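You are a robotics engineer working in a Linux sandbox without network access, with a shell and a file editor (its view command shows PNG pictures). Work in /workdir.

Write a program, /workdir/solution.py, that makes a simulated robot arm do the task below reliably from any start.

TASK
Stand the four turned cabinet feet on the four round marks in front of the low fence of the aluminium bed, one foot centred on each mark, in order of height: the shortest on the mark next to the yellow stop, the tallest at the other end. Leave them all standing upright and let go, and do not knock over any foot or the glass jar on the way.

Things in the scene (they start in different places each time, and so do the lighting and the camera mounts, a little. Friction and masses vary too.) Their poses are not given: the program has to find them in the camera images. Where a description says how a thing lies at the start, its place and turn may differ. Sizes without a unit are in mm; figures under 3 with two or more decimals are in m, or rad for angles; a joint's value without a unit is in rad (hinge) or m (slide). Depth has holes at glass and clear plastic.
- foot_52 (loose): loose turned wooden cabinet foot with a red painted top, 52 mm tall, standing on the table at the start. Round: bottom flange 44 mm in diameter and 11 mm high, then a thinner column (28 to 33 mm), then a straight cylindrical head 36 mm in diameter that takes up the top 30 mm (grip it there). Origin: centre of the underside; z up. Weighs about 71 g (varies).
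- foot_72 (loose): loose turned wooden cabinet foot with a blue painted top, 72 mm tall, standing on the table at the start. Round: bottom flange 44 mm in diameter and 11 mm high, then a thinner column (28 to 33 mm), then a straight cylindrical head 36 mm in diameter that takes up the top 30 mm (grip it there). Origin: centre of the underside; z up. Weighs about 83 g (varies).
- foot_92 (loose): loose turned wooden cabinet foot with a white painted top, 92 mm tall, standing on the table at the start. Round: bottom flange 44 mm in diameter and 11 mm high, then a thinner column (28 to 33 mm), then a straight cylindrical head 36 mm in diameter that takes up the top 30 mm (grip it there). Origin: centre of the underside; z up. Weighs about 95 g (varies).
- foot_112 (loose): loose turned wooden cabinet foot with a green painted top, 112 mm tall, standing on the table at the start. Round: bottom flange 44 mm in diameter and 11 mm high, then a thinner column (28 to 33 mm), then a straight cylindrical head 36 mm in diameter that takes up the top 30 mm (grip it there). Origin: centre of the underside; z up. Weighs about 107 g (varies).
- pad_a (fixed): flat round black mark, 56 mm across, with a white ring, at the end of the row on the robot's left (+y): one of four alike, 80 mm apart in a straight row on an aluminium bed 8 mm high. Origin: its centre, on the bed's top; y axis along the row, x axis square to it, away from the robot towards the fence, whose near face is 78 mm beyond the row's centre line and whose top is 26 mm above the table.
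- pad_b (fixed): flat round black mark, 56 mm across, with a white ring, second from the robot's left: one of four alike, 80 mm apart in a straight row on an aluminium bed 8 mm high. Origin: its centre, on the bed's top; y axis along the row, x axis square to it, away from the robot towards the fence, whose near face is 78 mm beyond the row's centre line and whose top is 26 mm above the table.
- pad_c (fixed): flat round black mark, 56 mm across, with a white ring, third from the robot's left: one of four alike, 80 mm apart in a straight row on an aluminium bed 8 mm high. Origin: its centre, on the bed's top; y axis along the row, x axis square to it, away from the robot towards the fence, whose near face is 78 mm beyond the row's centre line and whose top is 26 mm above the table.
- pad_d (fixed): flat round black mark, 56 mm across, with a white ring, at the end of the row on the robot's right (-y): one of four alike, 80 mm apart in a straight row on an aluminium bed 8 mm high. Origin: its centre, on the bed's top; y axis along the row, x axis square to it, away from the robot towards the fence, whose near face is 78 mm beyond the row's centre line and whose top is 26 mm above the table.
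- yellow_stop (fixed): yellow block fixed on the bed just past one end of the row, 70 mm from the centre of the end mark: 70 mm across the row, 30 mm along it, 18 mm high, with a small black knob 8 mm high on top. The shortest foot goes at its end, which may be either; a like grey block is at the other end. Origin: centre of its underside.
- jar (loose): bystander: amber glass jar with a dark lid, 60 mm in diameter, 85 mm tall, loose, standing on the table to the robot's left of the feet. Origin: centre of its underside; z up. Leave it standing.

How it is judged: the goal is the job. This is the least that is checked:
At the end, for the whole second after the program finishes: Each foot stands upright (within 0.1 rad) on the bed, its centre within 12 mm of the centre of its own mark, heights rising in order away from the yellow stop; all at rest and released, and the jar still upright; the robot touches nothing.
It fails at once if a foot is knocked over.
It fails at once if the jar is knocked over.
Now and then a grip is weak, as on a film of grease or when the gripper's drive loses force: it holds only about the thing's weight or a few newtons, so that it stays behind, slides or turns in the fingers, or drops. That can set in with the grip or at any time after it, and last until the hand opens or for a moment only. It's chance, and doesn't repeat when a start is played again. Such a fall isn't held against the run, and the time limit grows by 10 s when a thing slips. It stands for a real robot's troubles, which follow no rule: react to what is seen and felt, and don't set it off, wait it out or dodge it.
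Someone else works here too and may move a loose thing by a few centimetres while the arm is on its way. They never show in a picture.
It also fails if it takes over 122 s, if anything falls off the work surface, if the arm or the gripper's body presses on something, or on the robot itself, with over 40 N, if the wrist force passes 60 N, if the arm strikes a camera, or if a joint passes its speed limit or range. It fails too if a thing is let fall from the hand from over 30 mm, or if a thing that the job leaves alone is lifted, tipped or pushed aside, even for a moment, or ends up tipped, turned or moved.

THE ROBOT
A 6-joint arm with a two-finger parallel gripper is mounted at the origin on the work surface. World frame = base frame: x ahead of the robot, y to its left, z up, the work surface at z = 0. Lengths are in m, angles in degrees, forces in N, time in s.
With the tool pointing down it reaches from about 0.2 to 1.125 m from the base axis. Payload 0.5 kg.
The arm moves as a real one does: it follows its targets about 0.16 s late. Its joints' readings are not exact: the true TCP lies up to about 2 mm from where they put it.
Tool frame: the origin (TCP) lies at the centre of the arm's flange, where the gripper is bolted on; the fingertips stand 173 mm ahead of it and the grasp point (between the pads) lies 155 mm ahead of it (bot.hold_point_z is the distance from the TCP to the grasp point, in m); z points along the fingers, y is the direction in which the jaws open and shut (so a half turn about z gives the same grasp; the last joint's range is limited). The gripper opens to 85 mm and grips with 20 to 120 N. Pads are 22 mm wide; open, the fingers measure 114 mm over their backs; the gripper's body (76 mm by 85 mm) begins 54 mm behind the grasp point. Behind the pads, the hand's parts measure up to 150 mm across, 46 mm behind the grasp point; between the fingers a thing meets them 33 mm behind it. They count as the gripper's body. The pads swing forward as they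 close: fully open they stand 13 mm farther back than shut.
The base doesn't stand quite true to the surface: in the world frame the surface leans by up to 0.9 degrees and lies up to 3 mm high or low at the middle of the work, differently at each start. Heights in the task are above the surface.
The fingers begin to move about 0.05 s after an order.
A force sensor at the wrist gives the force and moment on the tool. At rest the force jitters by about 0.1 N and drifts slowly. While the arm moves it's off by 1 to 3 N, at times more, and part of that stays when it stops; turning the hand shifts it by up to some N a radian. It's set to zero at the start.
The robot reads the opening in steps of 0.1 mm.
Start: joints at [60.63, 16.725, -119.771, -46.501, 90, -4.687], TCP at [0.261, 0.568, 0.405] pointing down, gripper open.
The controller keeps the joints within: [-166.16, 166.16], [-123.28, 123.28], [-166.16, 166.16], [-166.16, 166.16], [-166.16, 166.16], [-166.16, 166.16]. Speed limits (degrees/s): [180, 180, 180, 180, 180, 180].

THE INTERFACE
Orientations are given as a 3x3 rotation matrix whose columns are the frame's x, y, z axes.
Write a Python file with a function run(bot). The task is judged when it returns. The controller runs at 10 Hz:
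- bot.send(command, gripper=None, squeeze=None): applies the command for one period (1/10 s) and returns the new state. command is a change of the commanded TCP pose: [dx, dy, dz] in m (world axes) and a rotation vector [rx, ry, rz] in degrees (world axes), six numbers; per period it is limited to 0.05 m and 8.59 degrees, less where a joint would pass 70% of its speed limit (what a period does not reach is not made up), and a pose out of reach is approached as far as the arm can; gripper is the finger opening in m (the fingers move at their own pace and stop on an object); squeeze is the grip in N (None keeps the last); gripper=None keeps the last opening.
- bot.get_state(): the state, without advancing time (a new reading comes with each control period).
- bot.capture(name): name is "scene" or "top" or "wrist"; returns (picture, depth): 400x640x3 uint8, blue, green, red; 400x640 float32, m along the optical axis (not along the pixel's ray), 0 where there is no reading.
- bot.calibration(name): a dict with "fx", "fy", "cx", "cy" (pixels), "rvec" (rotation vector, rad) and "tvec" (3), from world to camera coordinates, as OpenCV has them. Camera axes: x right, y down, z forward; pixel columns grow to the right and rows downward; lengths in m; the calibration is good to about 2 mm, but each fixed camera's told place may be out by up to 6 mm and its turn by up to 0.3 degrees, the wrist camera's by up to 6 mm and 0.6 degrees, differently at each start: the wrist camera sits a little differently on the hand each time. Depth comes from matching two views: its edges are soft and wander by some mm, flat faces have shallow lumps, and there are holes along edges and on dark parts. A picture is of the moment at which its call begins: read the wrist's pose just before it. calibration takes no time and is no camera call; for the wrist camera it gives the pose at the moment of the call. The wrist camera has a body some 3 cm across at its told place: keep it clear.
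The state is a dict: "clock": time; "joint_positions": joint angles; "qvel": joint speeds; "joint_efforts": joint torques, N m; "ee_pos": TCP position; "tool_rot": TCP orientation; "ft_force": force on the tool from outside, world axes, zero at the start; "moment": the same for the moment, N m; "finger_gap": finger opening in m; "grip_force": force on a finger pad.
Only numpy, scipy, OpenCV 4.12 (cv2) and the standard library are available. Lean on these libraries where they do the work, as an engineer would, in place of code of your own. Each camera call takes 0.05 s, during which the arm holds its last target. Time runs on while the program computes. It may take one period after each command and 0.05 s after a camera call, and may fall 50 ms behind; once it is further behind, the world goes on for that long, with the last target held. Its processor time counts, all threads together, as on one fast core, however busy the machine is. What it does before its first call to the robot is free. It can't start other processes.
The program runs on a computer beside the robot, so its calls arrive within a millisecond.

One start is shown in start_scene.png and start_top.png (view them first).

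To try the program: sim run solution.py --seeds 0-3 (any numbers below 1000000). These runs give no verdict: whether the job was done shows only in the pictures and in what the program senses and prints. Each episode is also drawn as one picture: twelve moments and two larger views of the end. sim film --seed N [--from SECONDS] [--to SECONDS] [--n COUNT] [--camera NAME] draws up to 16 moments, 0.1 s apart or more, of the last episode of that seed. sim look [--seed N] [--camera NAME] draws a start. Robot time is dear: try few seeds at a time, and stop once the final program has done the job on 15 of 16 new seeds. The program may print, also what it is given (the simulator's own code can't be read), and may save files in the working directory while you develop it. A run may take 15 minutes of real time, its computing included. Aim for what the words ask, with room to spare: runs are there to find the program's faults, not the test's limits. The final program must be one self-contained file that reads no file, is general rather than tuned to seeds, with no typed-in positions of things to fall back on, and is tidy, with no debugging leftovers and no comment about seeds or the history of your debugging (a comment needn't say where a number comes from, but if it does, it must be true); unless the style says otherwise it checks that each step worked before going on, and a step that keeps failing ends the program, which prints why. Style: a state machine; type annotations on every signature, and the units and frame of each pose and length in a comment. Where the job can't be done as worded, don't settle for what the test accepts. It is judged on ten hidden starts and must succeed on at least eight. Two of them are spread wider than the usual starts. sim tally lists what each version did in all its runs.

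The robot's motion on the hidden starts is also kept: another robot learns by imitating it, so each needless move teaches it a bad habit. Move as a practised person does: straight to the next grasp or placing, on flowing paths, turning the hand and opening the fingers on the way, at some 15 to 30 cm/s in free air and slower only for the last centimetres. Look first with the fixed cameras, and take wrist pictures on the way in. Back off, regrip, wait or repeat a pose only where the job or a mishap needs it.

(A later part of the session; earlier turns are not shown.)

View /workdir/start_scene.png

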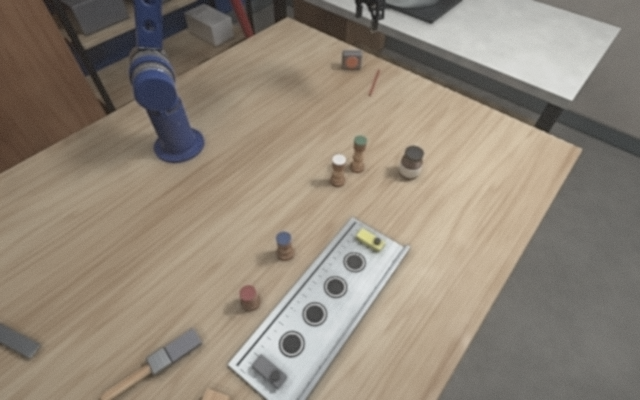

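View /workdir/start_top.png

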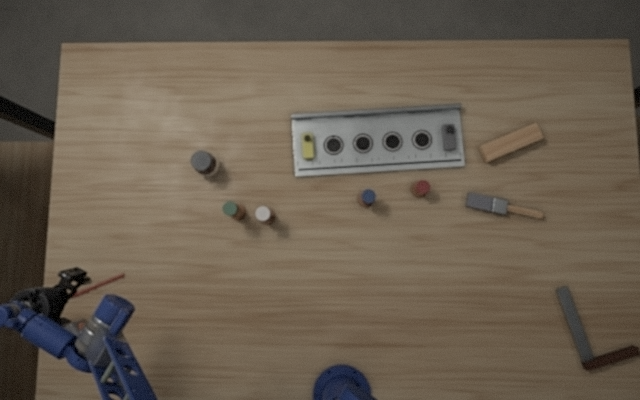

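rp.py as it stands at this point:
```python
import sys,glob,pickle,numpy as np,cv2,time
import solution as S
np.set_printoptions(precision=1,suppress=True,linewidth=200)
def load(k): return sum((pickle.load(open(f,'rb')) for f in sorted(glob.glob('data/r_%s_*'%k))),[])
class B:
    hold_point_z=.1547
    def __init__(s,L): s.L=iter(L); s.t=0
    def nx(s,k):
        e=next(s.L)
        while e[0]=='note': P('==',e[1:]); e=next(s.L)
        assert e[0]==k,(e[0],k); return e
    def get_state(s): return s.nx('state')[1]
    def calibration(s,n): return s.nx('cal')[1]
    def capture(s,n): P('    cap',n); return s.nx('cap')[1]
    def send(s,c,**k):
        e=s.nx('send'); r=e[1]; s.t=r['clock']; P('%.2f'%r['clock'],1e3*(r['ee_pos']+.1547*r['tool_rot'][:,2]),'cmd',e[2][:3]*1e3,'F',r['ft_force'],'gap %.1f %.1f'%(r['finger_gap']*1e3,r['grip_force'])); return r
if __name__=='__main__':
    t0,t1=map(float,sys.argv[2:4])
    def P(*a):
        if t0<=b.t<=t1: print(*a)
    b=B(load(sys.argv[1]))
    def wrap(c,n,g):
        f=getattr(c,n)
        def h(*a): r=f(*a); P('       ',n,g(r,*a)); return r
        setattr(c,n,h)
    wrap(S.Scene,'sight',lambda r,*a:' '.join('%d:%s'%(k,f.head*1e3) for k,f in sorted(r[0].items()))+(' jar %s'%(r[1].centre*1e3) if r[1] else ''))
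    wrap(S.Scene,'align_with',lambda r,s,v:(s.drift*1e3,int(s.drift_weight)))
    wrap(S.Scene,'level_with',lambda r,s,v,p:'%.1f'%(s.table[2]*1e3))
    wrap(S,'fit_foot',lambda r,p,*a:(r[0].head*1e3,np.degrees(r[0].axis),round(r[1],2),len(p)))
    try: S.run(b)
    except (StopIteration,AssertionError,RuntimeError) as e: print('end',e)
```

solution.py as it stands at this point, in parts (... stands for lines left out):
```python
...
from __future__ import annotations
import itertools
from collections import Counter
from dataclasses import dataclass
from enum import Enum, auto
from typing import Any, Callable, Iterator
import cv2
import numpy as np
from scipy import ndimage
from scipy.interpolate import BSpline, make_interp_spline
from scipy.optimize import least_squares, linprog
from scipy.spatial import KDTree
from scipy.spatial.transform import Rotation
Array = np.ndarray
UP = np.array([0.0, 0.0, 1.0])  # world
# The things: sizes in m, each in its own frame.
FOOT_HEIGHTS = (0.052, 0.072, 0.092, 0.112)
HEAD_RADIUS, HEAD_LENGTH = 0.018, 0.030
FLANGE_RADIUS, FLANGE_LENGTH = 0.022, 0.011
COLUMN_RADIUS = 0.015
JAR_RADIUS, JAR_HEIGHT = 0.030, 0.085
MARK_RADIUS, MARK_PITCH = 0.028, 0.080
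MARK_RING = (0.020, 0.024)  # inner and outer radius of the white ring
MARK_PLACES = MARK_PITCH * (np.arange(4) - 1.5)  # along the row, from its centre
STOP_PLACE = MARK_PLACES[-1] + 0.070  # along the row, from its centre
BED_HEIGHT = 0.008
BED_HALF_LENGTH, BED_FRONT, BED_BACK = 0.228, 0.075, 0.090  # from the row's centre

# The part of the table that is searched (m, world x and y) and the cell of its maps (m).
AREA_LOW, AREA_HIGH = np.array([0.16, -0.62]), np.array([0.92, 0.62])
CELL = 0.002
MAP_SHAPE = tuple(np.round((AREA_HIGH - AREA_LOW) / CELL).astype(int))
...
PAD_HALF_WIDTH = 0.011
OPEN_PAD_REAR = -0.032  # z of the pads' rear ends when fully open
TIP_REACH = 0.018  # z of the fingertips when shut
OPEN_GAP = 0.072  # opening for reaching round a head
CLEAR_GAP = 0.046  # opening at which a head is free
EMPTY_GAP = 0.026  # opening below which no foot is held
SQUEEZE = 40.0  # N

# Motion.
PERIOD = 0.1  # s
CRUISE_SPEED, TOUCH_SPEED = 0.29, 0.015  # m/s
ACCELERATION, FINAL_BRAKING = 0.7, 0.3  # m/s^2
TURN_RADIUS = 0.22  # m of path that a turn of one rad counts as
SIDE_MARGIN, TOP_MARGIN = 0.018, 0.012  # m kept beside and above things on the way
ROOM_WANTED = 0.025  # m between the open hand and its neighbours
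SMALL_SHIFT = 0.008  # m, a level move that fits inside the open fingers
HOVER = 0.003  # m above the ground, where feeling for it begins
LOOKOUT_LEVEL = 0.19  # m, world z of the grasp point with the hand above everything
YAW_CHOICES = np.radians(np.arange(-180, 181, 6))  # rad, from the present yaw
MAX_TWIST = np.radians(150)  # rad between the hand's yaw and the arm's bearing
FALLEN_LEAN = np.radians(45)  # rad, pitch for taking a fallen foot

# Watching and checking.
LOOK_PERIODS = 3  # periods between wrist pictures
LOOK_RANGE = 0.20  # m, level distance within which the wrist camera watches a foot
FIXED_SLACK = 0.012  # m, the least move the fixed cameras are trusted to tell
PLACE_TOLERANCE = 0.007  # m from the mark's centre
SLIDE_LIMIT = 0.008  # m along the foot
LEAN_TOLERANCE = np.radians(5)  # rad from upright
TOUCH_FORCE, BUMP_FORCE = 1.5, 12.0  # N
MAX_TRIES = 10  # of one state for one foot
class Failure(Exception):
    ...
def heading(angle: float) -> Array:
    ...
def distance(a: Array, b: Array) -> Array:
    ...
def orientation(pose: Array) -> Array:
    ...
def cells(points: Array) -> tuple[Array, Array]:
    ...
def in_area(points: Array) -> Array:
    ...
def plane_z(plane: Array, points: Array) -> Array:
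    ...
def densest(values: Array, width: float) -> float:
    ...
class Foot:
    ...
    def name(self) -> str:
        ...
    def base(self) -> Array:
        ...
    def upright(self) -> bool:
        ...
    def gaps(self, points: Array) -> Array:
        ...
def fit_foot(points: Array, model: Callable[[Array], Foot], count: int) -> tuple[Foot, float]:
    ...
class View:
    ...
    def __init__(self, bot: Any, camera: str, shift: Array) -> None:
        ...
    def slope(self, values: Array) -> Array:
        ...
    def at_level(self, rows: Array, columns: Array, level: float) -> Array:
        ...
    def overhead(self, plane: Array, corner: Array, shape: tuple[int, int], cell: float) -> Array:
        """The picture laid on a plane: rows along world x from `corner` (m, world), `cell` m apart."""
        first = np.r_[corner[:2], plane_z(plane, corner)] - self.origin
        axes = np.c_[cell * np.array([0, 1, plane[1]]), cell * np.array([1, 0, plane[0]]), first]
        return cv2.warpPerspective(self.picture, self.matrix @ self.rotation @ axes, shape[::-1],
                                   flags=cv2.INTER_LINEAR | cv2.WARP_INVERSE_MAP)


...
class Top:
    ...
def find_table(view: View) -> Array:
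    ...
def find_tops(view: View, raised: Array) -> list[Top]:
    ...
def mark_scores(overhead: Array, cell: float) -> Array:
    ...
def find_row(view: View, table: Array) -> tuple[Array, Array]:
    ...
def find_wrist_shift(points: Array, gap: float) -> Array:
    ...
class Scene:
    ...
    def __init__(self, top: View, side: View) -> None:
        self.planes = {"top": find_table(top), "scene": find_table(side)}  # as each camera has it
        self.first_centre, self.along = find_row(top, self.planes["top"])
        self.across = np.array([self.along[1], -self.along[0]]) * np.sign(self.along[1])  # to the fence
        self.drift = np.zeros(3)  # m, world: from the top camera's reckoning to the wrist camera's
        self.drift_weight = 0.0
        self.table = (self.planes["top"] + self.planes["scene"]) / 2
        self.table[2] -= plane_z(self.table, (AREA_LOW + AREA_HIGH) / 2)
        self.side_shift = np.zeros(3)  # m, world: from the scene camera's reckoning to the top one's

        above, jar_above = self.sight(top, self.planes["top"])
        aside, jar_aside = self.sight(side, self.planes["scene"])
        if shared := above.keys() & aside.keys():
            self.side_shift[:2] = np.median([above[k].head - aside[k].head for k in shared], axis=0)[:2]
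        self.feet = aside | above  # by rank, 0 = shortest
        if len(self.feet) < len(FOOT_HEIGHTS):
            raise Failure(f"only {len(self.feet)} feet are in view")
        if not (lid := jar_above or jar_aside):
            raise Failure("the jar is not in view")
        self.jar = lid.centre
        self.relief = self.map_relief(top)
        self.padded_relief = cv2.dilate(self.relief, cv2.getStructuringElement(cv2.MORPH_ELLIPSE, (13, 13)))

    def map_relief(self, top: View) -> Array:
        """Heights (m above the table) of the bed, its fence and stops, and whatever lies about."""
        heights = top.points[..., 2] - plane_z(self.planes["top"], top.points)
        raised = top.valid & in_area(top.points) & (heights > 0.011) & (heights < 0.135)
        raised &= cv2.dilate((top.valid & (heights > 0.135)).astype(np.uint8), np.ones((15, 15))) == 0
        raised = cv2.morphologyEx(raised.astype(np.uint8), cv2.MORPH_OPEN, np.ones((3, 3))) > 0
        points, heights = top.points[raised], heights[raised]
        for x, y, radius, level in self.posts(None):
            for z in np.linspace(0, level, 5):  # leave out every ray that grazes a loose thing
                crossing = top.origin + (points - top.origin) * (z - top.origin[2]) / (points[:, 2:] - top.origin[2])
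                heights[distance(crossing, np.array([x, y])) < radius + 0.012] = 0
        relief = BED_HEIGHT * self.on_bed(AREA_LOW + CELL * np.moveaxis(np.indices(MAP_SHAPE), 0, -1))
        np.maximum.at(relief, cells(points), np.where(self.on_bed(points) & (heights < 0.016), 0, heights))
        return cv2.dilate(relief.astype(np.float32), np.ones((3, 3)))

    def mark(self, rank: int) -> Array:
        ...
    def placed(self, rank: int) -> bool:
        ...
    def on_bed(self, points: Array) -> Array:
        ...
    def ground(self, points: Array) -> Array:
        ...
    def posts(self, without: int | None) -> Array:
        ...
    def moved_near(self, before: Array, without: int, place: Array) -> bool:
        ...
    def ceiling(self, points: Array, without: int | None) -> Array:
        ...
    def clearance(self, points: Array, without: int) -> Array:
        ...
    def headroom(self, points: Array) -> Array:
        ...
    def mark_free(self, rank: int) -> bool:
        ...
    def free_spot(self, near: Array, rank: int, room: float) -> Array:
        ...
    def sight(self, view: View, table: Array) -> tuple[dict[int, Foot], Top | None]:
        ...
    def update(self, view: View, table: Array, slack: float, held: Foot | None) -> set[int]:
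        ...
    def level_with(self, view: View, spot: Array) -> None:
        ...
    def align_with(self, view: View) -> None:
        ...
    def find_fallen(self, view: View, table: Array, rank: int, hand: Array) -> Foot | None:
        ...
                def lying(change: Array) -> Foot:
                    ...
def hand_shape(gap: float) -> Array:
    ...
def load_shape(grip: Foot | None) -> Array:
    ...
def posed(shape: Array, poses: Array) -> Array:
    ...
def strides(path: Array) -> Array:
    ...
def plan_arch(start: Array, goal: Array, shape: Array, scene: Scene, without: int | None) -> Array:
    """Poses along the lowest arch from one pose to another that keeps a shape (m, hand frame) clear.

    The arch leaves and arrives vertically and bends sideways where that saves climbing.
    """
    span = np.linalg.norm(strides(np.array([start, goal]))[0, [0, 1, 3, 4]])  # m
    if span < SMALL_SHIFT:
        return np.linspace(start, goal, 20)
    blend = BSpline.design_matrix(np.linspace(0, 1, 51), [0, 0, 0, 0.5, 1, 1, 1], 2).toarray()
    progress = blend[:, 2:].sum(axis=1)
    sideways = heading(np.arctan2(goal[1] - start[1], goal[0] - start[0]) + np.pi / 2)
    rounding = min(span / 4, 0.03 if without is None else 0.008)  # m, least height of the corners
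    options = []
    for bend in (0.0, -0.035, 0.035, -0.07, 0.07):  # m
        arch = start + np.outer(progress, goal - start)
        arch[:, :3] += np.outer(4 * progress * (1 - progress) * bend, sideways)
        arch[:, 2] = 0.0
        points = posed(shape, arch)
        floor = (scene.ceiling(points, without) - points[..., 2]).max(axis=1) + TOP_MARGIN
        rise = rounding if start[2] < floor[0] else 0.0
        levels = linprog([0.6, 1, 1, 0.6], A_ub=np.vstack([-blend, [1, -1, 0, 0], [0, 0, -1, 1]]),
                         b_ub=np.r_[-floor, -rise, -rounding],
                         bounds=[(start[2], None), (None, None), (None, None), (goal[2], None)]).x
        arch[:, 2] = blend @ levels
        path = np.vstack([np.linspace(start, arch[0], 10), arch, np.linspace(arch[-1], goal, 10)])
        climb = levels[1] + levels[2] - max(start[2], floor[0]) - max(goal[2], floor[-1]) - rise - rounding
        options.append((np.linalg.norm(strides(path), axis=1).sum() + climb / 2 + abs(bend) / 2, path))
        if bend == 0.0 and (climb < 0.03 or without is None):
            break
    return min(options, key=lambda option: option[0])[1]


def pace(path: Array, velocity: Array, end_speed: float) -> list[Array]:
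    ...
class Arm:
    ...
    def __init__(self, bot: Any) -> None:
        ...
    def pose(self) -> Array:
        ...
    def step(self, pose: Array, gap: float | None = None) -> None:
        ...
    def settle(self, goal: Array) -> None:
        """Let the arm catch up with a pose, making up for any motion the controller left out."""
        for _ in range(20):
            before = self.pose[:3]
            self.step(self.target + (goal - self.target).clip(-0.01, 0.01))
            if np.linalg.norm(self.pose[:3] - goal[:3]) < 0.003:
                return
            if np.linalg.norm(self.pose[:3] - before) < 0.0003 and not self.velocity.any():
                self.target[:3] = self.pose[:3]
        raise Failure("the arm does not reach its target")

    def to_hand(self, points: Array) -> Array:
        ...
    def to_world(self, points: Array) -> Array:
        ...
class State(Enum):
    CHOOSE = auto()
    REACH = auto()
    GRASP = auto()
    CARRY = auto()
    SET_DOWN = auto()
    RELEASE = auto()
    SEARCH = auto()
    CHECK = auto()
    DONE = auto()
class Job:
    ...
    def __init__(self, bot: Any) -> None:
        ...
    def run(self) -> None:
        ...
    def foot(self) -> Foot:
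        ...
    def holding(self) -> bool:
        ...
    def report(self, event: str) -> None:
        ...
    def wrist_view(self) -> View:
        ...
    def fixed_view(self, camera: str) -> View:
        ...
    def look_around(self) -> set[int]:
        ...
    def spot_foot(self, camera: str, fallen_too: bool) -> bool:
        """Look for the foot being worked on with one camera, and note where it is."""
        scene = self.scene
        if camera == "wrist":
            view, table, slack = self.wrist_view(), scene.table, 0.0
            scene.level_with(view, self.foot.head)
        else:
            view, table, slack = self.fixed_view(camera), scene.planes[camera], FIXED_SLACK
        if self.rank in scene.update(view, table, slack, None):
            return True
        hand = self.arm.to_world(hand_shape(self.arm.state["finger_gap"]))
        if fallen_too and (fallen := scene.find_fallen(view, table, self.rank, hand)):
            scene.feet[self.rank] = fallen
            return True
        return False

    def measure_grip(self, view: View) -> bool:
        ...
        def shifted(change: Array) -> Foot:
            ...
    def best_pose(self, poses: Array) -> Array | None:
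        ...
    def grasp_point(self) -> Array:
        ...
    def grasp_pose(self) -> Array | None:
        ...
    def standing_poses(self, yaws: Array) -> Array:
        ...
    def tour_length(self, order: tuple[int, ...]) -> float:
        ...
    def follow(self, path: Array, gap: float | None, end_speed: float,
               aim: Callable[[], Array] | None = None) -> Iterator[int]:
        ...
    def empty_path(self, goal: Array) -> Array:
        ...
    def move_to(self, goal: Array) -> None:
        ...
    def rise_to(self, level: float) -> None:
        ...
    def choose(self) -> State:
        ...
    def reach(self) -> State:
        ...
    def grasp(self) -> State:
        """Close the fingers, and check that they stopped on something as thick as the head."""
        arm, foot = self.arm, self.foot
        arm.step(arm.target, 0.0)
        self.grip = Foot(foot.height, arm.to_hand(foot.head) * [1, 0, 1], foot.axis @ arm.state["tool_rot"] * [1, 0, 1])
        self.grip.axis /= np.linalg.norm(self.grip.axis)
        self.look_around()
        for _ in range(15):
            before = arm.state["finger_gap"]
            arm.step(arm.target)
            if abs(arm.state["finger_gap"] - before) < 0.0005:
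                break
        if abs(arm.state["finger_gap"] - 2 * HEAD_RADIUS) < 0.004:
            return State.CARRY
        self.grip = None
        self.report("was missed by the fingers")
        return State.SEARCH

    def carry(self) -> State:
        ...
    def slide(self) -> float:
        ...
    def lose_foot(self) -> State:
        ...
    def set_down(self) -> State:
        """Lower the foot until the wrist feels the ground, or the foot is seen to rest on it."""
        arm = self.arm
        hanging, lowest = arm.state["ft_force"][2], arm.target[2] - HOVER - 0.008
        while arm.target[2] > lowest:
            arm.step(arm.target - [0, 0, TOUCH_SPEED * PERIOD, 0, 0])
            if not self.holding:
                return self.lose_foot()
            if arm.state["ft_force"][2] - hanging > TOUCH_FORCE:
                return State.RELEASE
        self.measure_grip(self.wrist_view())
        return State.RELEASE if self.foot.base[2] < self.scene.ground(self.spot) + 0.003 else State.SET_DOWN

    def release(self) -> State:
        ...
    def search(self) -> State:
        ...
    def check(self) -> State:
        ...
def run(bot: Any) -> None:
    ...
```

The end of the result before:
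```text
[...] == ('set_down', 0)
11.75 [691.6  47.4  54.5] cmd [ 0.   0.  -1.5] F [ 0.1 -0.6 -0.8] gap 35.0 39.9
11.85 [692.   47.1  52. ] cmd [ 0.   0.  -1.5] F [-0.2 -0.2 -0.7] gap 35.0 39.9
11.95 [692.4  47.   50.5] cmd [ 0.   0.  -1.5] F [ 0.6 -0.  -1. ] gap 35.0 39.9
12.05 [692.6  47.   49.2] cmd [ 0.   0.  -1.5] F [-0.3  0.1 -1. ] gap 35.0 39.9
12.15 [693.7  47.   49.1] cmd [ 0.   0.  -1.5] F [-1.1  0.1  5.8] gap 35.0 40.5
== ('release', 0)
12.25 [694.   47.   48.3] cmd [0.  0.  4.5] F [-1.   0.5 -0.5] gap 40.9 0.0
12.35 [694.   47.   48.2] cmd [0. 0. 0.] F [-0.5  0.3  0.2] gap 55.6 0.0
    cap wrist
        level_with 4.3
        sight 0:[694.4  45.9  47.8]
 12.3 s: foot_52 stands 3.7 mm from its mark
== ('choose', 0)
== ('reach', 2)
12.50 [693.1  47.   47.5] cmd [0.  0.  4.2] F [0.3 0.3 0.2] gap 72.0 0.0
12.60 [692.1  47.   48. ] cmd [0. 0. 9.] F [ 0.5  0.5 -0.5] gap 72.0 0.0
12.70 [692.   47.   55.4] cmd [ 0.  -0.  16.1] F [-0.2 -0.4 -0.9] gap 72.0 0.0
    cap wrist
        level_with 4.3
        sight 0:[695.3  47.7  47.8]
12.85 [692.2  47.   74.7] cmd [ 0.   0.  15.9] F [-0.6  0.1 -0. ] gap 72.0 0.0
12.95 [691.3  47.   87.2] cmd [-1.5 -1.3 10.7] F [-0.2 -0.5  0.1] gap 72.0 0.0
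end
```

```bash
cd /workdir; cat > t2.py <<'E'
import rp; from rp import *
rp.P=lambda *a:None
b=B(load(sys.argv[1])); pt=[]
f=S.mark_scores
def g(o,c):
    r=f(o,c)
    if c==.001 and o.mean()>20: p=cv2.resize(o,(150,150)); cv2.putText(p,'%.2f'%r.max(),(0,15),0,.5,(0,0,255)); pt.append(p)
    if c==.001 and r.max()>.75:
        i,j=np.unravel_index(r.argmax(),r.shape); R=np.hypot(*np.ogrid[-i:101-i,-j:101-j]).round(); print([int(o[R==k].mean()) for k in range(17,31)])
    return r
S.mark_scores=g
j=S.Job(b)
try: j.run()
except Exception as e: print(e)
pt=(pt+[pt[0]*0]*32)[:32]
rel=cv2.applyColorMap((j.scene.relief/.04*255).clip(0,255).astype('u1')[::-1,::-1],cv2.COLORMAP_TURBO)
cv2.imwrite('a.png',np.vstack([np.hstack(pt[i:i+8]) for i in range(0,32,8)]+[cv2.resize(rel,(1200,735))]))
E
python3 t2.py 0.06189
```

View /workdir/a.png

```text
[21, 21, 18, 15, 83, 135, 120, 39, 17, 20, 21, 81, 106, 105]
[37, 38, 37, 30, 109, 156, 137, 50, 39, 40, 42, 121, 139, 136]
[38, 37, 35, 28, 108, 169, 151, 49, 34, 35, 36, 126, 155, 153]
  6.8 s: foot_72 stands 3.6 mm from its mark
[38, 38, 36, 29, 111, 174, 149, 55, 32, 34, 43, 105, 140, 138]
 12.3 s: foot_52 stands 3.7 mm from its mark
```

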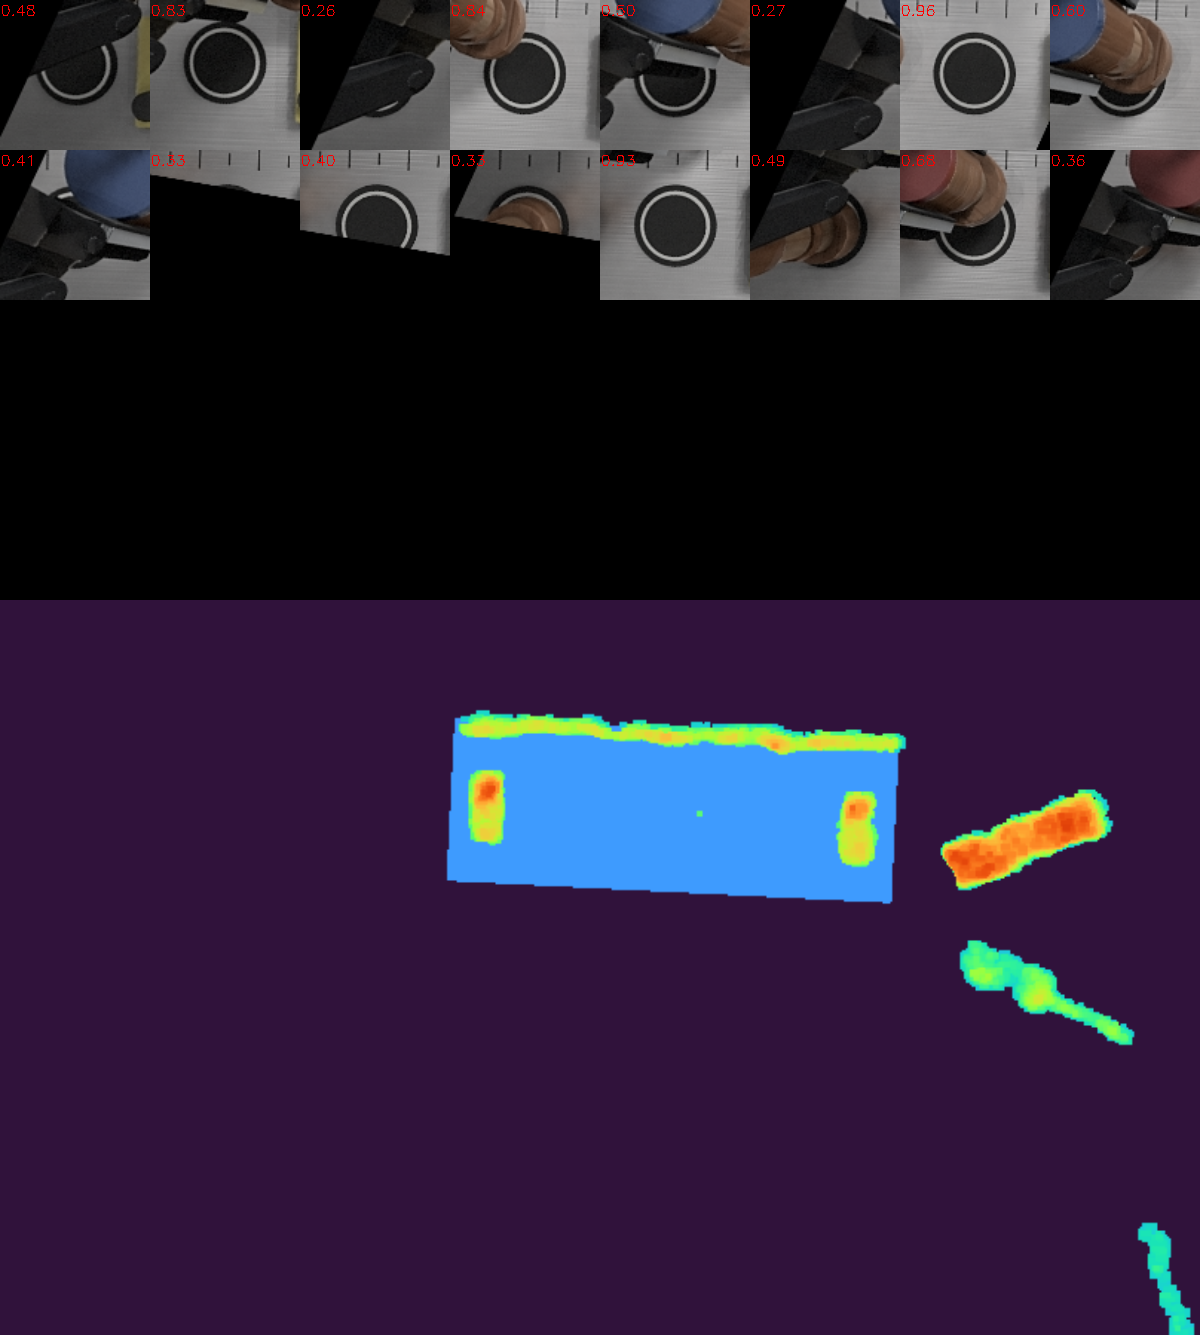

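```bash
cd /workdir; cat > ed.py <<'E'
def edit(*pairs):
    s=open('solution.py').read()
    for a,b in pairs:
        assert s.count(a)==1,(s.count(a),a); s=s.replace(a,b)
    open('solution.py','w').write(s); open('dev.py','w').write(s+open('tail.py').read())
E
python3 - <<'E'
from ed import edit
edit(("(0.020, 0.024)","(0.0205, 0.0235)"),
("WARP_INVERSE_MAP)","WARP_INVERSE_MAP, borderValue=(90, 90, 90))"),
("(heights > 0.011) & (heights < 0.135)","(heights > 0.010 + BED_HEIGHT * self.on_bed(top.points))"),
("np.where(self.on_bed(points) & (heights < 0.016), 0, heights))","heights)"),
("(13, 13)))\n","(13, 13)))\n        self.drift -= self.side_shift / 2  # until the wrist camera has seen a mark, trust both alike\n"),
("            scene.level_with(view, self.foot.head)\n","            scene.level_with(view, self.foot.head)\n            scene.align_with(view)\n"),
("else 0.008)  # m, least","else 0.005)  # m, least"),
("0.018, 0.012  # m kept","0.018, 0.011  # m kept"),
("HOVER = 0.003","HOVER = 0.002"),
("goal[:3]) < 0.003:","goal[:3]) < 0.004:"),
("""            arm.step(arm.target - [0, 0, TOUCH_SPEED * PERIOD, 0, 0])
""","""            nudge = (0.4 * (self.spot - self.foot.base)[:2]).clip(-0.002, 0.002)  # m, world
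            arm.step(arm.target + np.r_[nudge, -TOUCH_SPEED * PERIOD, 0, 0])
"""),
("""if abs(arm.state["finger_gap"] - before) < 0.0005:""","""if abs(arm.state["finger_gap"] - before) < 0.002:"""),
)
E
rm data/r_*; sim run dev.py --seeds 0-4
```

```text
seed 0: ran (25.28 s, 0.08 s of it while the program computed)
  peaks (forces smoothed over 0.04 s; joint_speed as a share of its limit): {'wrist_N': 6.6, 'joint_speed': 0.19}
  printed:
      6.7 s: foot_72 stands 3.4 mm from its mark
     11.9 s: foot_52 stands 3.4 mm from its mark
     17.4 s: foot_92 stands 3.3 mm from its mark
     22.8 s: foot_112 stands 4.6 mm from its mark
    Done: all four feet stand on their marks.
    log 0.06189 end 23.9
seed 1: ran (28.16 s, 0.06 s of it while the program computed)
  peaks (forces smoothed over 0.04 s; joint_speed as a share of its limit): {'wrist_N': 6.4, 'joint_speed': 0.19}
  printed:
      2.4 s: foot_92 is not where it was: heading for its new place
      6.2 s: foot_92 stands 5.4 mm from its mark
     11.5 s: foot_52 stands 3.9 mm from its mark
     14.2 s: foot_72 is not where it was: heading for its new place
     18.6 s: foot_72 stands 3.0 mm from its mark
     21.4 s: foot_112 is not where it was: heading for its new place
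     25.6 s: foot_112 stands 5.0 mm from its mark
    Done: all four feet stand on their marks.
    log 0.08310 end 26.8
seed 2: ran (25.51 s, 0.06 s of it while the program computed)
  peaks (forces smoothed over 0.04 s; joint_speed as a share of its limit): {'wrist_N': 5.92, 'joint_speed': 0.18}; upsets: ['foot_52 was moved 19 mm at 3.9 s']
  printed:
      5.0 s: foot_72 has a neighbour that moved: changing course
      6.3 s: foot_72 stands 3.1 mm from its mark
     11.6 s: foot_52 stands 3.3 mm from its mark
     16.8 s: foot_92 stands 2.2 mm from its mark
     22.9 s: foot_112 stands 3.8 mm from its mark
    Done: all four feet stand on their marks.
    log 0.05190 end 24.1
seed 3: ran (30.26 s, 0.06 s of it while the program computed)
  peaks (forces smoothed over 0.04 s; joint_speed as a share of its limit): {'wrist_N': 9.83, 'joint_speed': 0.18}; upsets: ['foot_52 was moved 25 mm at 1.5 s']
  printed:
      1.9 s: foot_92 has a neighbour that moved: changing course
      6.3 s: foot_92 stands 2.9 mm from its mark
      9.8 s: foot_52 is slipping in the fingers
     10.6 s: foot_52 stands 272.7 mm from its mark
     14.4 s: foot_52 stands 3.1 mm from its mark
     21.1 s: foot_72 stands 3.1 mm from its mark
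     27.8 s: foot_112 stands 2.5 mm from its mark
    Done: all four feet stand on their marks.
    log 0.07292 end 28.9
seed 4: ran (28.3 s, 0.05 s of it while the program computed)
  peaks (forces smoothed over 0.04 s; joint_speed as a share of its limit): {'wrist_N': 5.71, 'joint_speed': 0.19}
  printed:
      6.7 s: foot_72 stands 3.4 mm from its mark
     11.7 s: foot_92 stands 7.4 mm from its mark
     13.4 s: foot_92 stands 3.2 mm from its mark
     19.4 s: foot_52 stands 3.3 mm from its mark
     25.9 s: foot_112 stands 5.1 mm from its mark
    Done: all four feet stand on their marks.
    log 0.07194 end 26.9
seed 0 drawn, picture: /workdir/pics/film_14_0.png
seed 1 drawn, picture: /workdir/pics/film_14_1.png
seed 2 drawn, picture: /workdir/pics/film_14_2.png
seed 3 drawn, picture: /workdir/pics/film_14_3.png
seed 4 drawn, picture: /workdir/pics/film_14_4.png
5 run
```

```bash
cd /workdir; python3 - <<'E'
s=open('rp.py').read()
s=s.replace("    try: S.run(b)","""    st=S.Arm.step
    def step(a,p,g=None): st(a,p,g); P('          tgt',p[:3]*1e3,np.degrees(p[3:]),'tilt',np.degrees(a.state['tool_rot'][:2,2]).round(2).tolist())
    if len(sys.argv)>4: S.Arm.step=step
    wrap(S.Job,'carry',lambda r,j:j.spot*1e3)
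    try: S.run(b)""")
open('rp.py','w').write(s)
E
python3 rp.py 0.07194 8.2 12 v; python3 rp.py 0.08310 1 3; python3 rp.py 0.07292 8.7 12
```

View /workdir/pics/film_14_1.png

```text
  6.7 s: foot_72 stands 3.4 mm from its mark
8.20 [ 498.4 -110.3  145.4] cmd [-4.8  1.6 -9.8] F [-0.1 -0.1 -0.7] gap 72.0 0.0
          tgt [ 489.2 -108.6  131.8] [65.3  0. ] tilt [0.01, 0.01]
8.30 [ 494.5 -109.4  141.9] cmd [ -0.2   0.3 -14. ] F [0.1 0.8 1.3] gap 72.0 0.0
          tgt [ 489.1 -108.3  117.8] [65.3  0. ] tilt [0.58, -0.18]
8.40 [ 492.5 -108.7  131.5] cmd [  0.1   0.1 -13.3] F [-0.6  0.5 -0.1] gap 72.0 0.0
          tgt [ 489.1 -108.2  104.5] [65.3  0. ] tilt [0.67, -0.21]
    cap wrist
        level_with 8.8
        align_with (array([0.3, 1.3, 0. ]), 5204)
        sight 0:[423.9  14.4  41.1] 2:[ 489.3 -108.2   80.5]
8.55 [ 491.4 -108.4  114.3] cmd [  0.1  -0.  -10.4] F [-0.3  0.  -0.3] gap 72.0 0.0
          tgt [ 489.2 -108.2   94.1] [65.3  0. ] tilt [0.53, -0.17]
8.65 [ 491.3 -108.4  104.3] cmd [ 0.1 -0.  -7.5] F [ 0.5 -0.1 -0.1] gap 72.0 0.0
          tgt [ 489.3 -108.2   86.6] [65.3  0. ] tilt [0.47, -0.15]
8.75 [ 490.6 -108.1   94.4] cmd [ 0.  -0.  -3.3] F [ 0.1  0.2 -0.8] gap 72.0 0.0
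          tgt [ 489.3 -108.2   83.3] [65.3  0. ] tilt [0.24, -0.07]
    cap wrist
        level_with 8.9
        align_with (array([0.4, 1.3, 0. ]), 5335)
        sight 0:[425.8  12.9  41.2] 2:[ 490.4 -106.9   80.6]
8.90 [ 489.8 -107.8   85.9] cmd [ 1.1  1.3 -2.8] F [0.5 0.5 0.2] gap 72.0 0.0
          tgt [ 490.4 -106.9   80.6] [65.3  0. ] tilt [0.0, 0.01]
9.00 [ 490.  -107.9   83.2] cmd [0. 0. 0.] F [ 0.5  0.1 -0.4] gap 72.0 0.0
          tgt [ 490.4 -106.9   80.6] [65.3  0. ] tilt [-0.01, 0.01]
== ('grasp', 2)
9.10 [ 490.  -107.9   82. ] cmd [0. 0. 0.] F [0.4 0.1 0.3] gap 66.2 0.0
          tgt [ 490.4 -106.9   80.6] [65.3  0. ] tilt [-0.04, 0.02]
    cap top
        sight 0:[422.9  18.2  41. ] 1:[ 641.3 -139.1   66.3] 3:[ 362.  -266.6  102.9] jar [561.3 342.7  77. ]
    cap scene
        sight 0:[424.3  15.5  41.6] 1:[ 642.6 -139.4   68.1] 3:[ 362.6 -267.5  102.2] jar [568.4 329.3  91.3]
9.30 [ 490.1 -107.8   81.8] cmd [0. 0. 0.] F [-1.   1.   2.1] gap 36.4 1.0
          tgt [ 490.4 -106.9   80.6] [65.3  0. ] tilt [-0.01, 0.02]
9.40 [ 490.4 -107.4   81.9] cmd [0. 0. 0.] F [ 0.2 -0.6  1.1] gap 35.0 40.0
          tgt [ 490.4 -106.9   80.6] [65.3  0. ] tilt [0.03, -0.01]
== ('carry', 2)
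9.50 [ 490.5 -106.9   81.9] cmd [0.  0.  3.5] F [ 0.1 -0.3  1.3] gap 35.0 39.9
          tgt [ 490.4 -106.9   84.1] [65.3  0. ] tilt [0.03, -0.01]
9.60 [ 490.2 -106.4   81.9] cmd [0.  0.  8.4] F [ 1.6 -0.4  1.3] gap 35.0 40.0
          tgt [ 490.4 -106.9   92.5] [65.3  0. ] tilt [-0.11, 0.05]
9.70 [ 488.  -105.3   85. ] cmd [3.  0.8 4.5] F [-0.2 -0.2 -1. ] gap 35.0 39.9
          tgt [ 493.4 -106.1   96.9] [65.3  0. ] tilt [-0.62, 0.21]
    cap wrist
        fit_foot (array([-0.6,  0. ,  1.3]), array([  0.9,   0. , -57.3]), 1.0, 574)
        level_with 8.9
        align_with (array([0.5, 1.3, 0. ]), 5476)
        sight 2:[ 488.8 -104.5   83.6]
9.85 [ 490.9 -104.2   93.4] cmd [11.4  3.7  3.1] F [-0.8 -0.7 -0.7] gap 35.0 39.9
          tgt [ 504.8 -102.4  100. ] [65.3  0. ] tilt [-0.46, 0.15]
9.95 [ 499.4 -102.2   97.6] cmd [18.3  5.2  2.1] F [-1. -1. -1.] gap 35.0 39.9
          tgt [523.1 -97.2 102.1] [65.3  0. ] tilt [-0.32, 0.1]
10.05 [515.5 -98.5 101.9] cmd [24.7  6.8  1.3] F [-2.1 -0.3 -1.6] gap 35.0 39.9
          tgt [547.8 -90.5 103.4] [65.3  0. ] tilt [-0.08, 0.03]
    cap wrist
        fit_foot (array([-0.6,  0. ,  1.2]), array([  0.8,   0. , -57.3]), 1.0, 577)
        level_with 8.9
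        align_with (array([0.5, 1.4, 0. ]), 5885)
        sight 3:[516.6 -97.3 100.6]
10.20 [545.1 -91.5 109.6] cmd [24.6  6.7  0.4] F [ 0.2  0.9 -0. ] gap 35.0 39.9
          tgt [572.4 -83.8 103.8] [65.3  0. ] tilt [0.59, -0.15]
10.30 [563.4 -86.1 110.6] cmd [21.7  5.8  0. ] F [-0.3  0.3 -1.5] gap 35.0 39.9
          tgt [594.1 -77.9 103.8] [65.3  0. ] tilt [0.54, -0.13]
10.40 [584.9 -80.3 111.3] cmd [18.8  5.1 -0.2] F [-0.2  1.1 -1. ] gap 35.0 39.9
          tgt [612.9 -72.9 103.6] [65.3  0. ] tilt [0.6, -0.13]
    cap wrist
        fit_foot (array([-0.7,  0. ,  1.3]), array([  1. ,   0. , -57.3]), 1.0, 573)
        level_with 9.1
        align_with (array([0.5, 1.4, 0. ]), 6199)
        sight 
10.55 [610.6 -73.3 111.7] cmd [15.9  4.3 -0.3] F [ 0.   0.  -0.5] gap 35.0 39.9
          tgt [628.8 -68.6 103.3] [65.3  0. ] tilt [0.67, -0.13]
10.65 [622.9 -69.6 109.8] cmd [13.   3.5 -0.7] F [-0.4 -0.4 -1.3] gap 35.0 39.9
          tgt [641.8 -65.1 102.6] [65.3  0. ] tilt [0.43, -0.08]
10.75 [636.1 -66.1 108.2] cmd [ 9.8  2.6 -1.3] F [ 0.3 -0.6 -1.5] gap 35.0 39.9
          tgt [651.5 -62.5 101.3] [65.3  0. ] tilt [0.36, -0.06]
    cap wrist
        fit_foot (array([-0.6,  0. ,  1.3]), array([  0.9,   0. , -57.3]), 1.0, 581)
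        level_with 9.3
        align_with (array([0.4, 1.3, 0. ]), 6893)
        sight 
10.90 [649.9 -62.5 104.7] cmd [ 3.2  0.8 -2.4] F [-0.1  0.4 -0.7] gap 35.0 39.9
          tgt [654.7 -61.7  98.9] [65.3  0. ] tilt [0.21, -0.03]
11.00 [653.3 -61.4 101.6] cmd [-0.  -0.  -5.5] F [ 0.8  0.4 -0.5] gap 35.0 39.9
          tgt [654.7 -61.7  93.5] [65.3  0. ] tilt [0.08, -0.0]
11.10 [653.6 -60.9  96.5] cmd [-0.  -0.  -2.9] F [-0.1  0.6 -1.2] gap 35.0 39.9
          tgt [654.6 -61.7  90.5] [65.3  0. ] tilt [-0.23, 0.05]
        carry [654.4 -62.3  10.3]
== ('set_down', 2)
11.20 [654.1 -61.   92.7] cmd [ 0.7  0.1 -1.5] F [ 0.2  0.  -1.1] gap 35.0 39.9
          tgt [655.4 -61.7  89. ] [65.3  0. ] tilt [-0.2, 0.04]
11.30 [654.4 -61.   90.2] cmd [ 0.5  0.1 -1.5] F [-0.4  0.2 -1. ] gap 35.0 39.9
          tgt [655.9 -61.6  87.5] [65.3  0. ] tilt [-0.2, 0.04]
11.40 [655.5 -61.2  89. ] cmd [ 0.4  0.1 -1.5] F [ 0.1  0.5 -0.9] gap 35.0 39.9
          tgt [656.3 -61.5  86. ] [65.3  0. ] tilt [-0.1, 0.02]
11.50 [656.7 -61.2  88.3] cmd [-0.1  0.2 -1.5] F [-0.2  0.   2.8] gap 35.0 40.3
          tgt [656.2 -61.3  84.5] [65.3  0. ] tilt [0.05, -0.0]
== ('release', 2)
11.60 [657.2 -60.8  87.6] cmd [0.  0.  3.8] F [-0.4  0.1 -0.6] gap 40.9 0.0
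          tgt [656.2 -61.3  88.3] [65.3  0. ] tilt [0.1, -0.01]
11.70 [657.3 -60.6  87.6] cmd [0. 0. 0.] F [-0.   0.4 -0.4] gap 55.6 0.0
          tgt [656.2 -61.3  88.3] [65.3  0. ] tilt [0.11, -0.01]
    cap wrist
        level_with 9.4
        align_with (array([0.3, 1.3, 0. ]), 7426)
        sight 2:[659.7 -57.3  87. ]
 11.7 s: foot_92 stands 7.4 mm from its mark
== ('choose', 2)
== ('reach', 2)
11.85 [656.8 -60.4  87.2] cmd [ 1.3  1.5 -0.5] F [ 0.3 -0.1  0.4] gap 72.0 0.0
          tgt [657.4 -59.8  87.8] [65.3  0. ] tilt [-0.06, 0.02]
11.95 [656.8 -59.4  87.1] cmd [ 1.7  1.9 -0.6] F [-0.   0.   0.1] gap 72.0 0.0
          tgt [659.1 -57.9  87.2] [65.3  0. ] tilt [-0.13, 0.03]
    cap wrist
        level_with 9.4
        align_with (array([0.2, 1.3, 0. ]), 7965)
        sight 
 13.4 s: foot_92 stands 3.2 mm from its mark
 19.4 s: foot_52 stands 3.3 mm from its mark
 25.9 s: foot_112 stands 5.1 mm from its mark
Done: all four feet stand on their marks.
1.05 [313.5 428.6 216.6] cmd [  9.6 -26.   -6.3] F [-0.7 -0.   0.7] gap 72.0 0.0
1.15 [323.1 402.6 210.3] cmd [  9.6 -26.   -6.3] F [-0.9 -0.2 -1.2] gap 72.0 0.0
1.25 [332.7 376.7 204. ] cmd [  9.5 -25.9  -6.5] F [0.1 0.2 0.3] gap 72.0 0.0
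1.35 [342.3 350.7 197.5] cmd [  9.5 -25.8  -6.9] F [-0.1  0.1  0.4] gap 72.0 0.0
    cap wrist
        level_with 5.0
        align_with (array([ 2.9, -5. ,  0. ]), 0)
        sight 
1.50 [354.1 317.5 189.5] cmd [  9.5 -25.7  -7.3] F [-0.3  0.3 -0.5] gap 72.0 0.0
1.60 [362.4 297.2 186.3] cmd [  9.4 -25.6  -7.9] F [-0.8  1.5 -0.7] gap 72.0 0.0
1.70 [371.7 273.5 180.8] cmd [  9.1 -24.7  -8.6] F [-0.8 -0.2 -0.2] gap 72.0 0.0
    cap wrist
        level_with 5.1
        align_with (array([ 2.9, -5. ,  0. ]), 0)
        sight 
1.85 [382.9 241.8 170.4] cmd [  8.1 -22.1  -8.9] F [0.2 0.8 1.5] gap 72.0 0.0
1.95 [390.1 223.9 163.8] cmd [  6.9 -18.7  -9.6] F [ 0.9  0.9 -0.2] gap 72.0 0.0
2.05 [397.  205.4 155.1] cmd [  4.6 -12.6  -9.7] F [0.2 0.1 0.3] gap 72.0 0.0
    cap wrist
        level_with 5.3
        align_with (array([ 2.9, -5. ,  0. ]), 0)
        sight 0:[540.7  31.7  35.7] 2:[407.1 167.   77.5]
2.20 [403.6 186.  142.3] cmd [ 3.  -9.4 -8.3] F [ 0.6  0.4 -0.5] gap 72.0 0.0
2.30 [406.3 177.8 134. ] cmd [  0.7  -2.5 -12.3] F [0.8 0.2 0.4] gap 72.0 0.0
2.40 [408.  172.8 123.3] cmd [  0.3  -1.2 -12.7] F [ 0.3 -0.4  1. ] gap 72.0 0.0
    cap wrist
        level_with 5.5
        align_with (array([ 2.9, -5. ,  0. ]), 0)
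        sight 0:[540.6  32.   35.8] 2:[407.5 167.1  77.7]
  2.4 s: foot_92 is not where it was: heading for its new place
== ('reach', 2)
2.55 [408.3 169.5 107.2] cmd [ 0.3 -0.5 -9.9] F [ 0.   0.3 -0.3] gap 72.0 0.0
2.65 [408.9 169.   99.1] cmd [ 0.2 -0.3 -7.1] F [0.2 0.3 0.6] gap 72.0 0.0
2.75 [408.9 168.5  91.1] cmd [ 0.1 -0.2 -4.2] F [ 0.3 -0.1  0.4] gap 72.0 0.0
    cap wrist
        level_with 5.6
        align_with (array([ 2.9, -5. ,  0. ]), 0)
        sight 2:[407.8 166.8  78. ]
2.90 [408.3 168.   82.7] cmd [ 0.3 -0.4 -1.3] F [-0.4  0.3 -0.3] gap 72.0 0.0
3.00 [408.3 167.7  80.5] cmd [0. 0. 0.] F [-0.4  0.1  0.1] gap 72.0 0.0
== ('grasp', 2)
  6.2 s: foot_92 stands 5.4 mm from its mark
 11.5 s: foot_52 stands 3.9 mm from its mark
 14.2 s: foot_72 is not where it was: heading for its new place
 18.6 s: foot_72 stands 3.0 mm from its mark
 21.4 s: foot_112 is not where it was: heading for its new place
 25.6 s: foot_112 stands 5.0 mm from its mark
Done: all four feet stand on their marks.
  1.9 s: foot_92 has a neighbour that moved: changing course
  6.3 s: foot_92 stands 2.9 mm from its mark
8.70 [452.  117.6  40.1] cmd [ 0.3  0.3 -2.8] F [-0.2 -0.1 -0.4] gap 72.0 0.0
8.80 [451.6 118.   37.3] cmd [0. 0. 0.] F [-0.3  0.  -0.4] gap 72.0 0.0
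== ('grasp', 0)
8.90 [451.4 118.2  36. ] cmd [0. 0. 0.] F [-0.1 -0.1 -0.7] gap 66.2 0.0
    cap top
        sight 1:[ 390.5 -280.6   53.1] 2:[651.   68.8  87.4] 3:[ 389.7 -169.9   94.3] jar [567.3 395.8  83.1]
    cap scene
        sight 1:[ 390.3 -280.    51.8] 2:[646.5  69.   84.4] 3:[ 390.5 -170.1   92.3] jar [569.4 380.1  82.8]
9.10 [451.4 118.3  35.7] cmd [0. 0. 0.] F [ 0.5  0.6 -0.8] gap 36.4 0.9
9.20 [451.7 118.4  36. ] cmd [0. 0. 0.] F [-1.3 -0.2  2.9] gap 35.0 40.0
== ('carry', 0)
9.30 [451.7 118.4  36. ] cmd [ 0.  -0.   3.5] F [-1.3 -0.   3. ] gap 35.0 40.0
9.40 [450.9 118.3  35.8] cmd [0.  0.  7.9] F [-0.1 -0.4 -0. ] gap 35.6 12.8
    cap wrist
        fit_foot (array([-1.8,  0. ,  1. ]), array([ -0.1,   0. , -57.3]), 1.0, 591)
        level_with -9.5
        align_with (array([-2.9,  3.9,  0. ]), 3020)
        sight 0:[450.6 118.6  34.8]
9.55 [450.4 118.2  41.9] cmd [ 2.2 -1.2  2.6] F [-0.3 -0.3 -0.2] gap 35.8 2.7
9.65 [450.4 118.1  45.7] cmd [ 7.4 -6.5  1.5] F [-0.8  0.3 -0.8] gap 35.8 2.4
9.75 [454.7 114.7  48.4] cmd [ 12.3 -11.5   1.5] F [-0.6  0.7 -0.3] gap 35.8 2.1
    cap wrist
        fit_foot (array([-1.3,  0. , 13.5]), array([ -0.6,   0. , -57.3]), 1.0, 495)
        level_with -9.5
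        align_with (array([-2.9,  3.9,  0. ]), 3020)
        sight 0:[454.5 115.   34.9]
  9.8 s: foot_52 is slipping in the fingers
        carry [672.6 -92.6   8.7]
== ('carry', 0)
9.90 [469.7 103.8  51.8] cmd [ 0.5  1.2 -1.1] F [ 0.6 -1.  -0.5] gap 34.6 41.5
        carry [473.3  98.4  -2. ]
== ('set_down', 0)
10.00 [473.3 101.1  52.3] cmd [ 1.6 -1.9 -1.5] F [-0.1 -0.1 -1.6] gap 34.6 41.6
10.10 [475.2  99.5  52.7] cmd [ 0.1 -0.8 -1.5] F [ 0.4  0.2 -1.4] gap 34.6 41.6
10.20 [476.2  98.3  52.6] cmd [-0.7 -0.1 -1.5] F [-0.2 -0.4 -0.9] gap 34.6 41.6
10.30 [476.4  97.9  51. ] cmd [-1.1  0.3 -1.5] F [-0.4 -0.6 -0.9] gap 34.6 41.6
10.40 [476.6  97.9  48.9] cmd [-1.2  0.5 -1.5] F [-2.   1.7  5. ] gap 34.6 42.5
== ('release', 0)
10.50 [477.1  97.9  48.1] cmd [0.  0.  5.9] F [-1.3 -0.2 -0. ] gap 40.4 0.0
10.60 [476.4  97.9  47.5] cmd [0. 0. 0.] F [ 0.3 -0.1 -0.3] gap 55.1 0.0
    cap wrist
        level_with -9.6
        align_with (array([-2.9,  3.9,  0. ]), 3020)
        sight 0:[477.6  98.   34.8]
 10.6 s: foot_52 stands 272.7 mm from its mark
== ('choose', 0)
== ('reach', 0)
10.75 [473.9  97.6  46.7] cmd [ 1.   0.1 -2.9] F [ 0.1 -0.3 -0.5] gap 72.0 0.0
10.85 [473.8  97.6  46.7] cmd [ 2.2  0.2 -6.1] F [ 0.2 -0.3 -0.5] gap 72.0 0.0
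10.95 [474.6  97.7  45.4] cmd [ 1.3  0.1 -3.8] F [-0.   0.2 -0.4] gap 72.0 0.0
    cap wrist
        level_with -9.6
        align_with (array([-2.9,  3.9,  0. ]), 3020)
        sight 0:[477.6  98.1  34.8]
11.10 [475.2  97.7  39.8] cmd [ 0.5  0.1 -1.3] F [ 0.1 -0.  -0.5] gap 72.0 0.0
11.20 [476.6  97.8  37.7] cmd [0. 0. 0.] F [ 0.   0.2 -0.3] gap 72.0 0.0
== ('grasp', 0)
11.30 [477.4  97.9  36.7] cmd [0. 0. 0.] F [-0.2 -0.4 -0.9] gap 66.2 0.0
    cap top
        sight 1:[ 390.5 -280.5   52.7] 2:[648.7  69.3  88.5] 3:[ 390.2 -170.2   94.3] jar [567.7 396.2  82. ]
    cap scene
        sight 1:[ 390.2 -280.    51.8] 2:[647.1  67.8  86.2] 3:[ 389.4 -169.5   91.4] jar [569.9 377.5  82.3]
11.50 [477.9  98.1  36.1] cmd [0. 0. 0.] F [-1.3 -0.4  1.1] gap 36.4 1.0
11.60 [478.1  98.2  36.4] cmd [0. 0. 0.] F [-1.  -1.3  2. ] gap 35.0 40.0
== ('carry', 0)
11.70 [478.1  98.4  36.3] cmd [0.  0.  3.5] F [-0.2 -1.   1. ] gap 35.0 40.0
    cap wrist
        fit_foot (array([-1.4,  0. ,  1.5]), array([ -0.4,   0. , -57.3]), 1.0, 583)
        level_with -9.6
        align_with (array([-2.9,  3.9,  0. ]), 3020)
        sight 0:[477.9  98.9  34.9]
11.85 [477.9  98.6  36.4] cmd [0.4 0.8 8. ] F [ 0.8 -0.1 -0.7] gap 35.0 39.8
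11.95 [476.7  98.9  39.7] cmd [ 1.9 -1.3  3.2] F [ 0.5  0.3 -1.8] gap 35.0 39.9
 14.4 s: foot_52 stands 3.1 mm from its mark
 21.1 s: foot_72 stands 3.1 mm from its mark
 27.8 s: foot_112 stands 2.5 mm from its mark
Done: all four feet stand on their marks.
```

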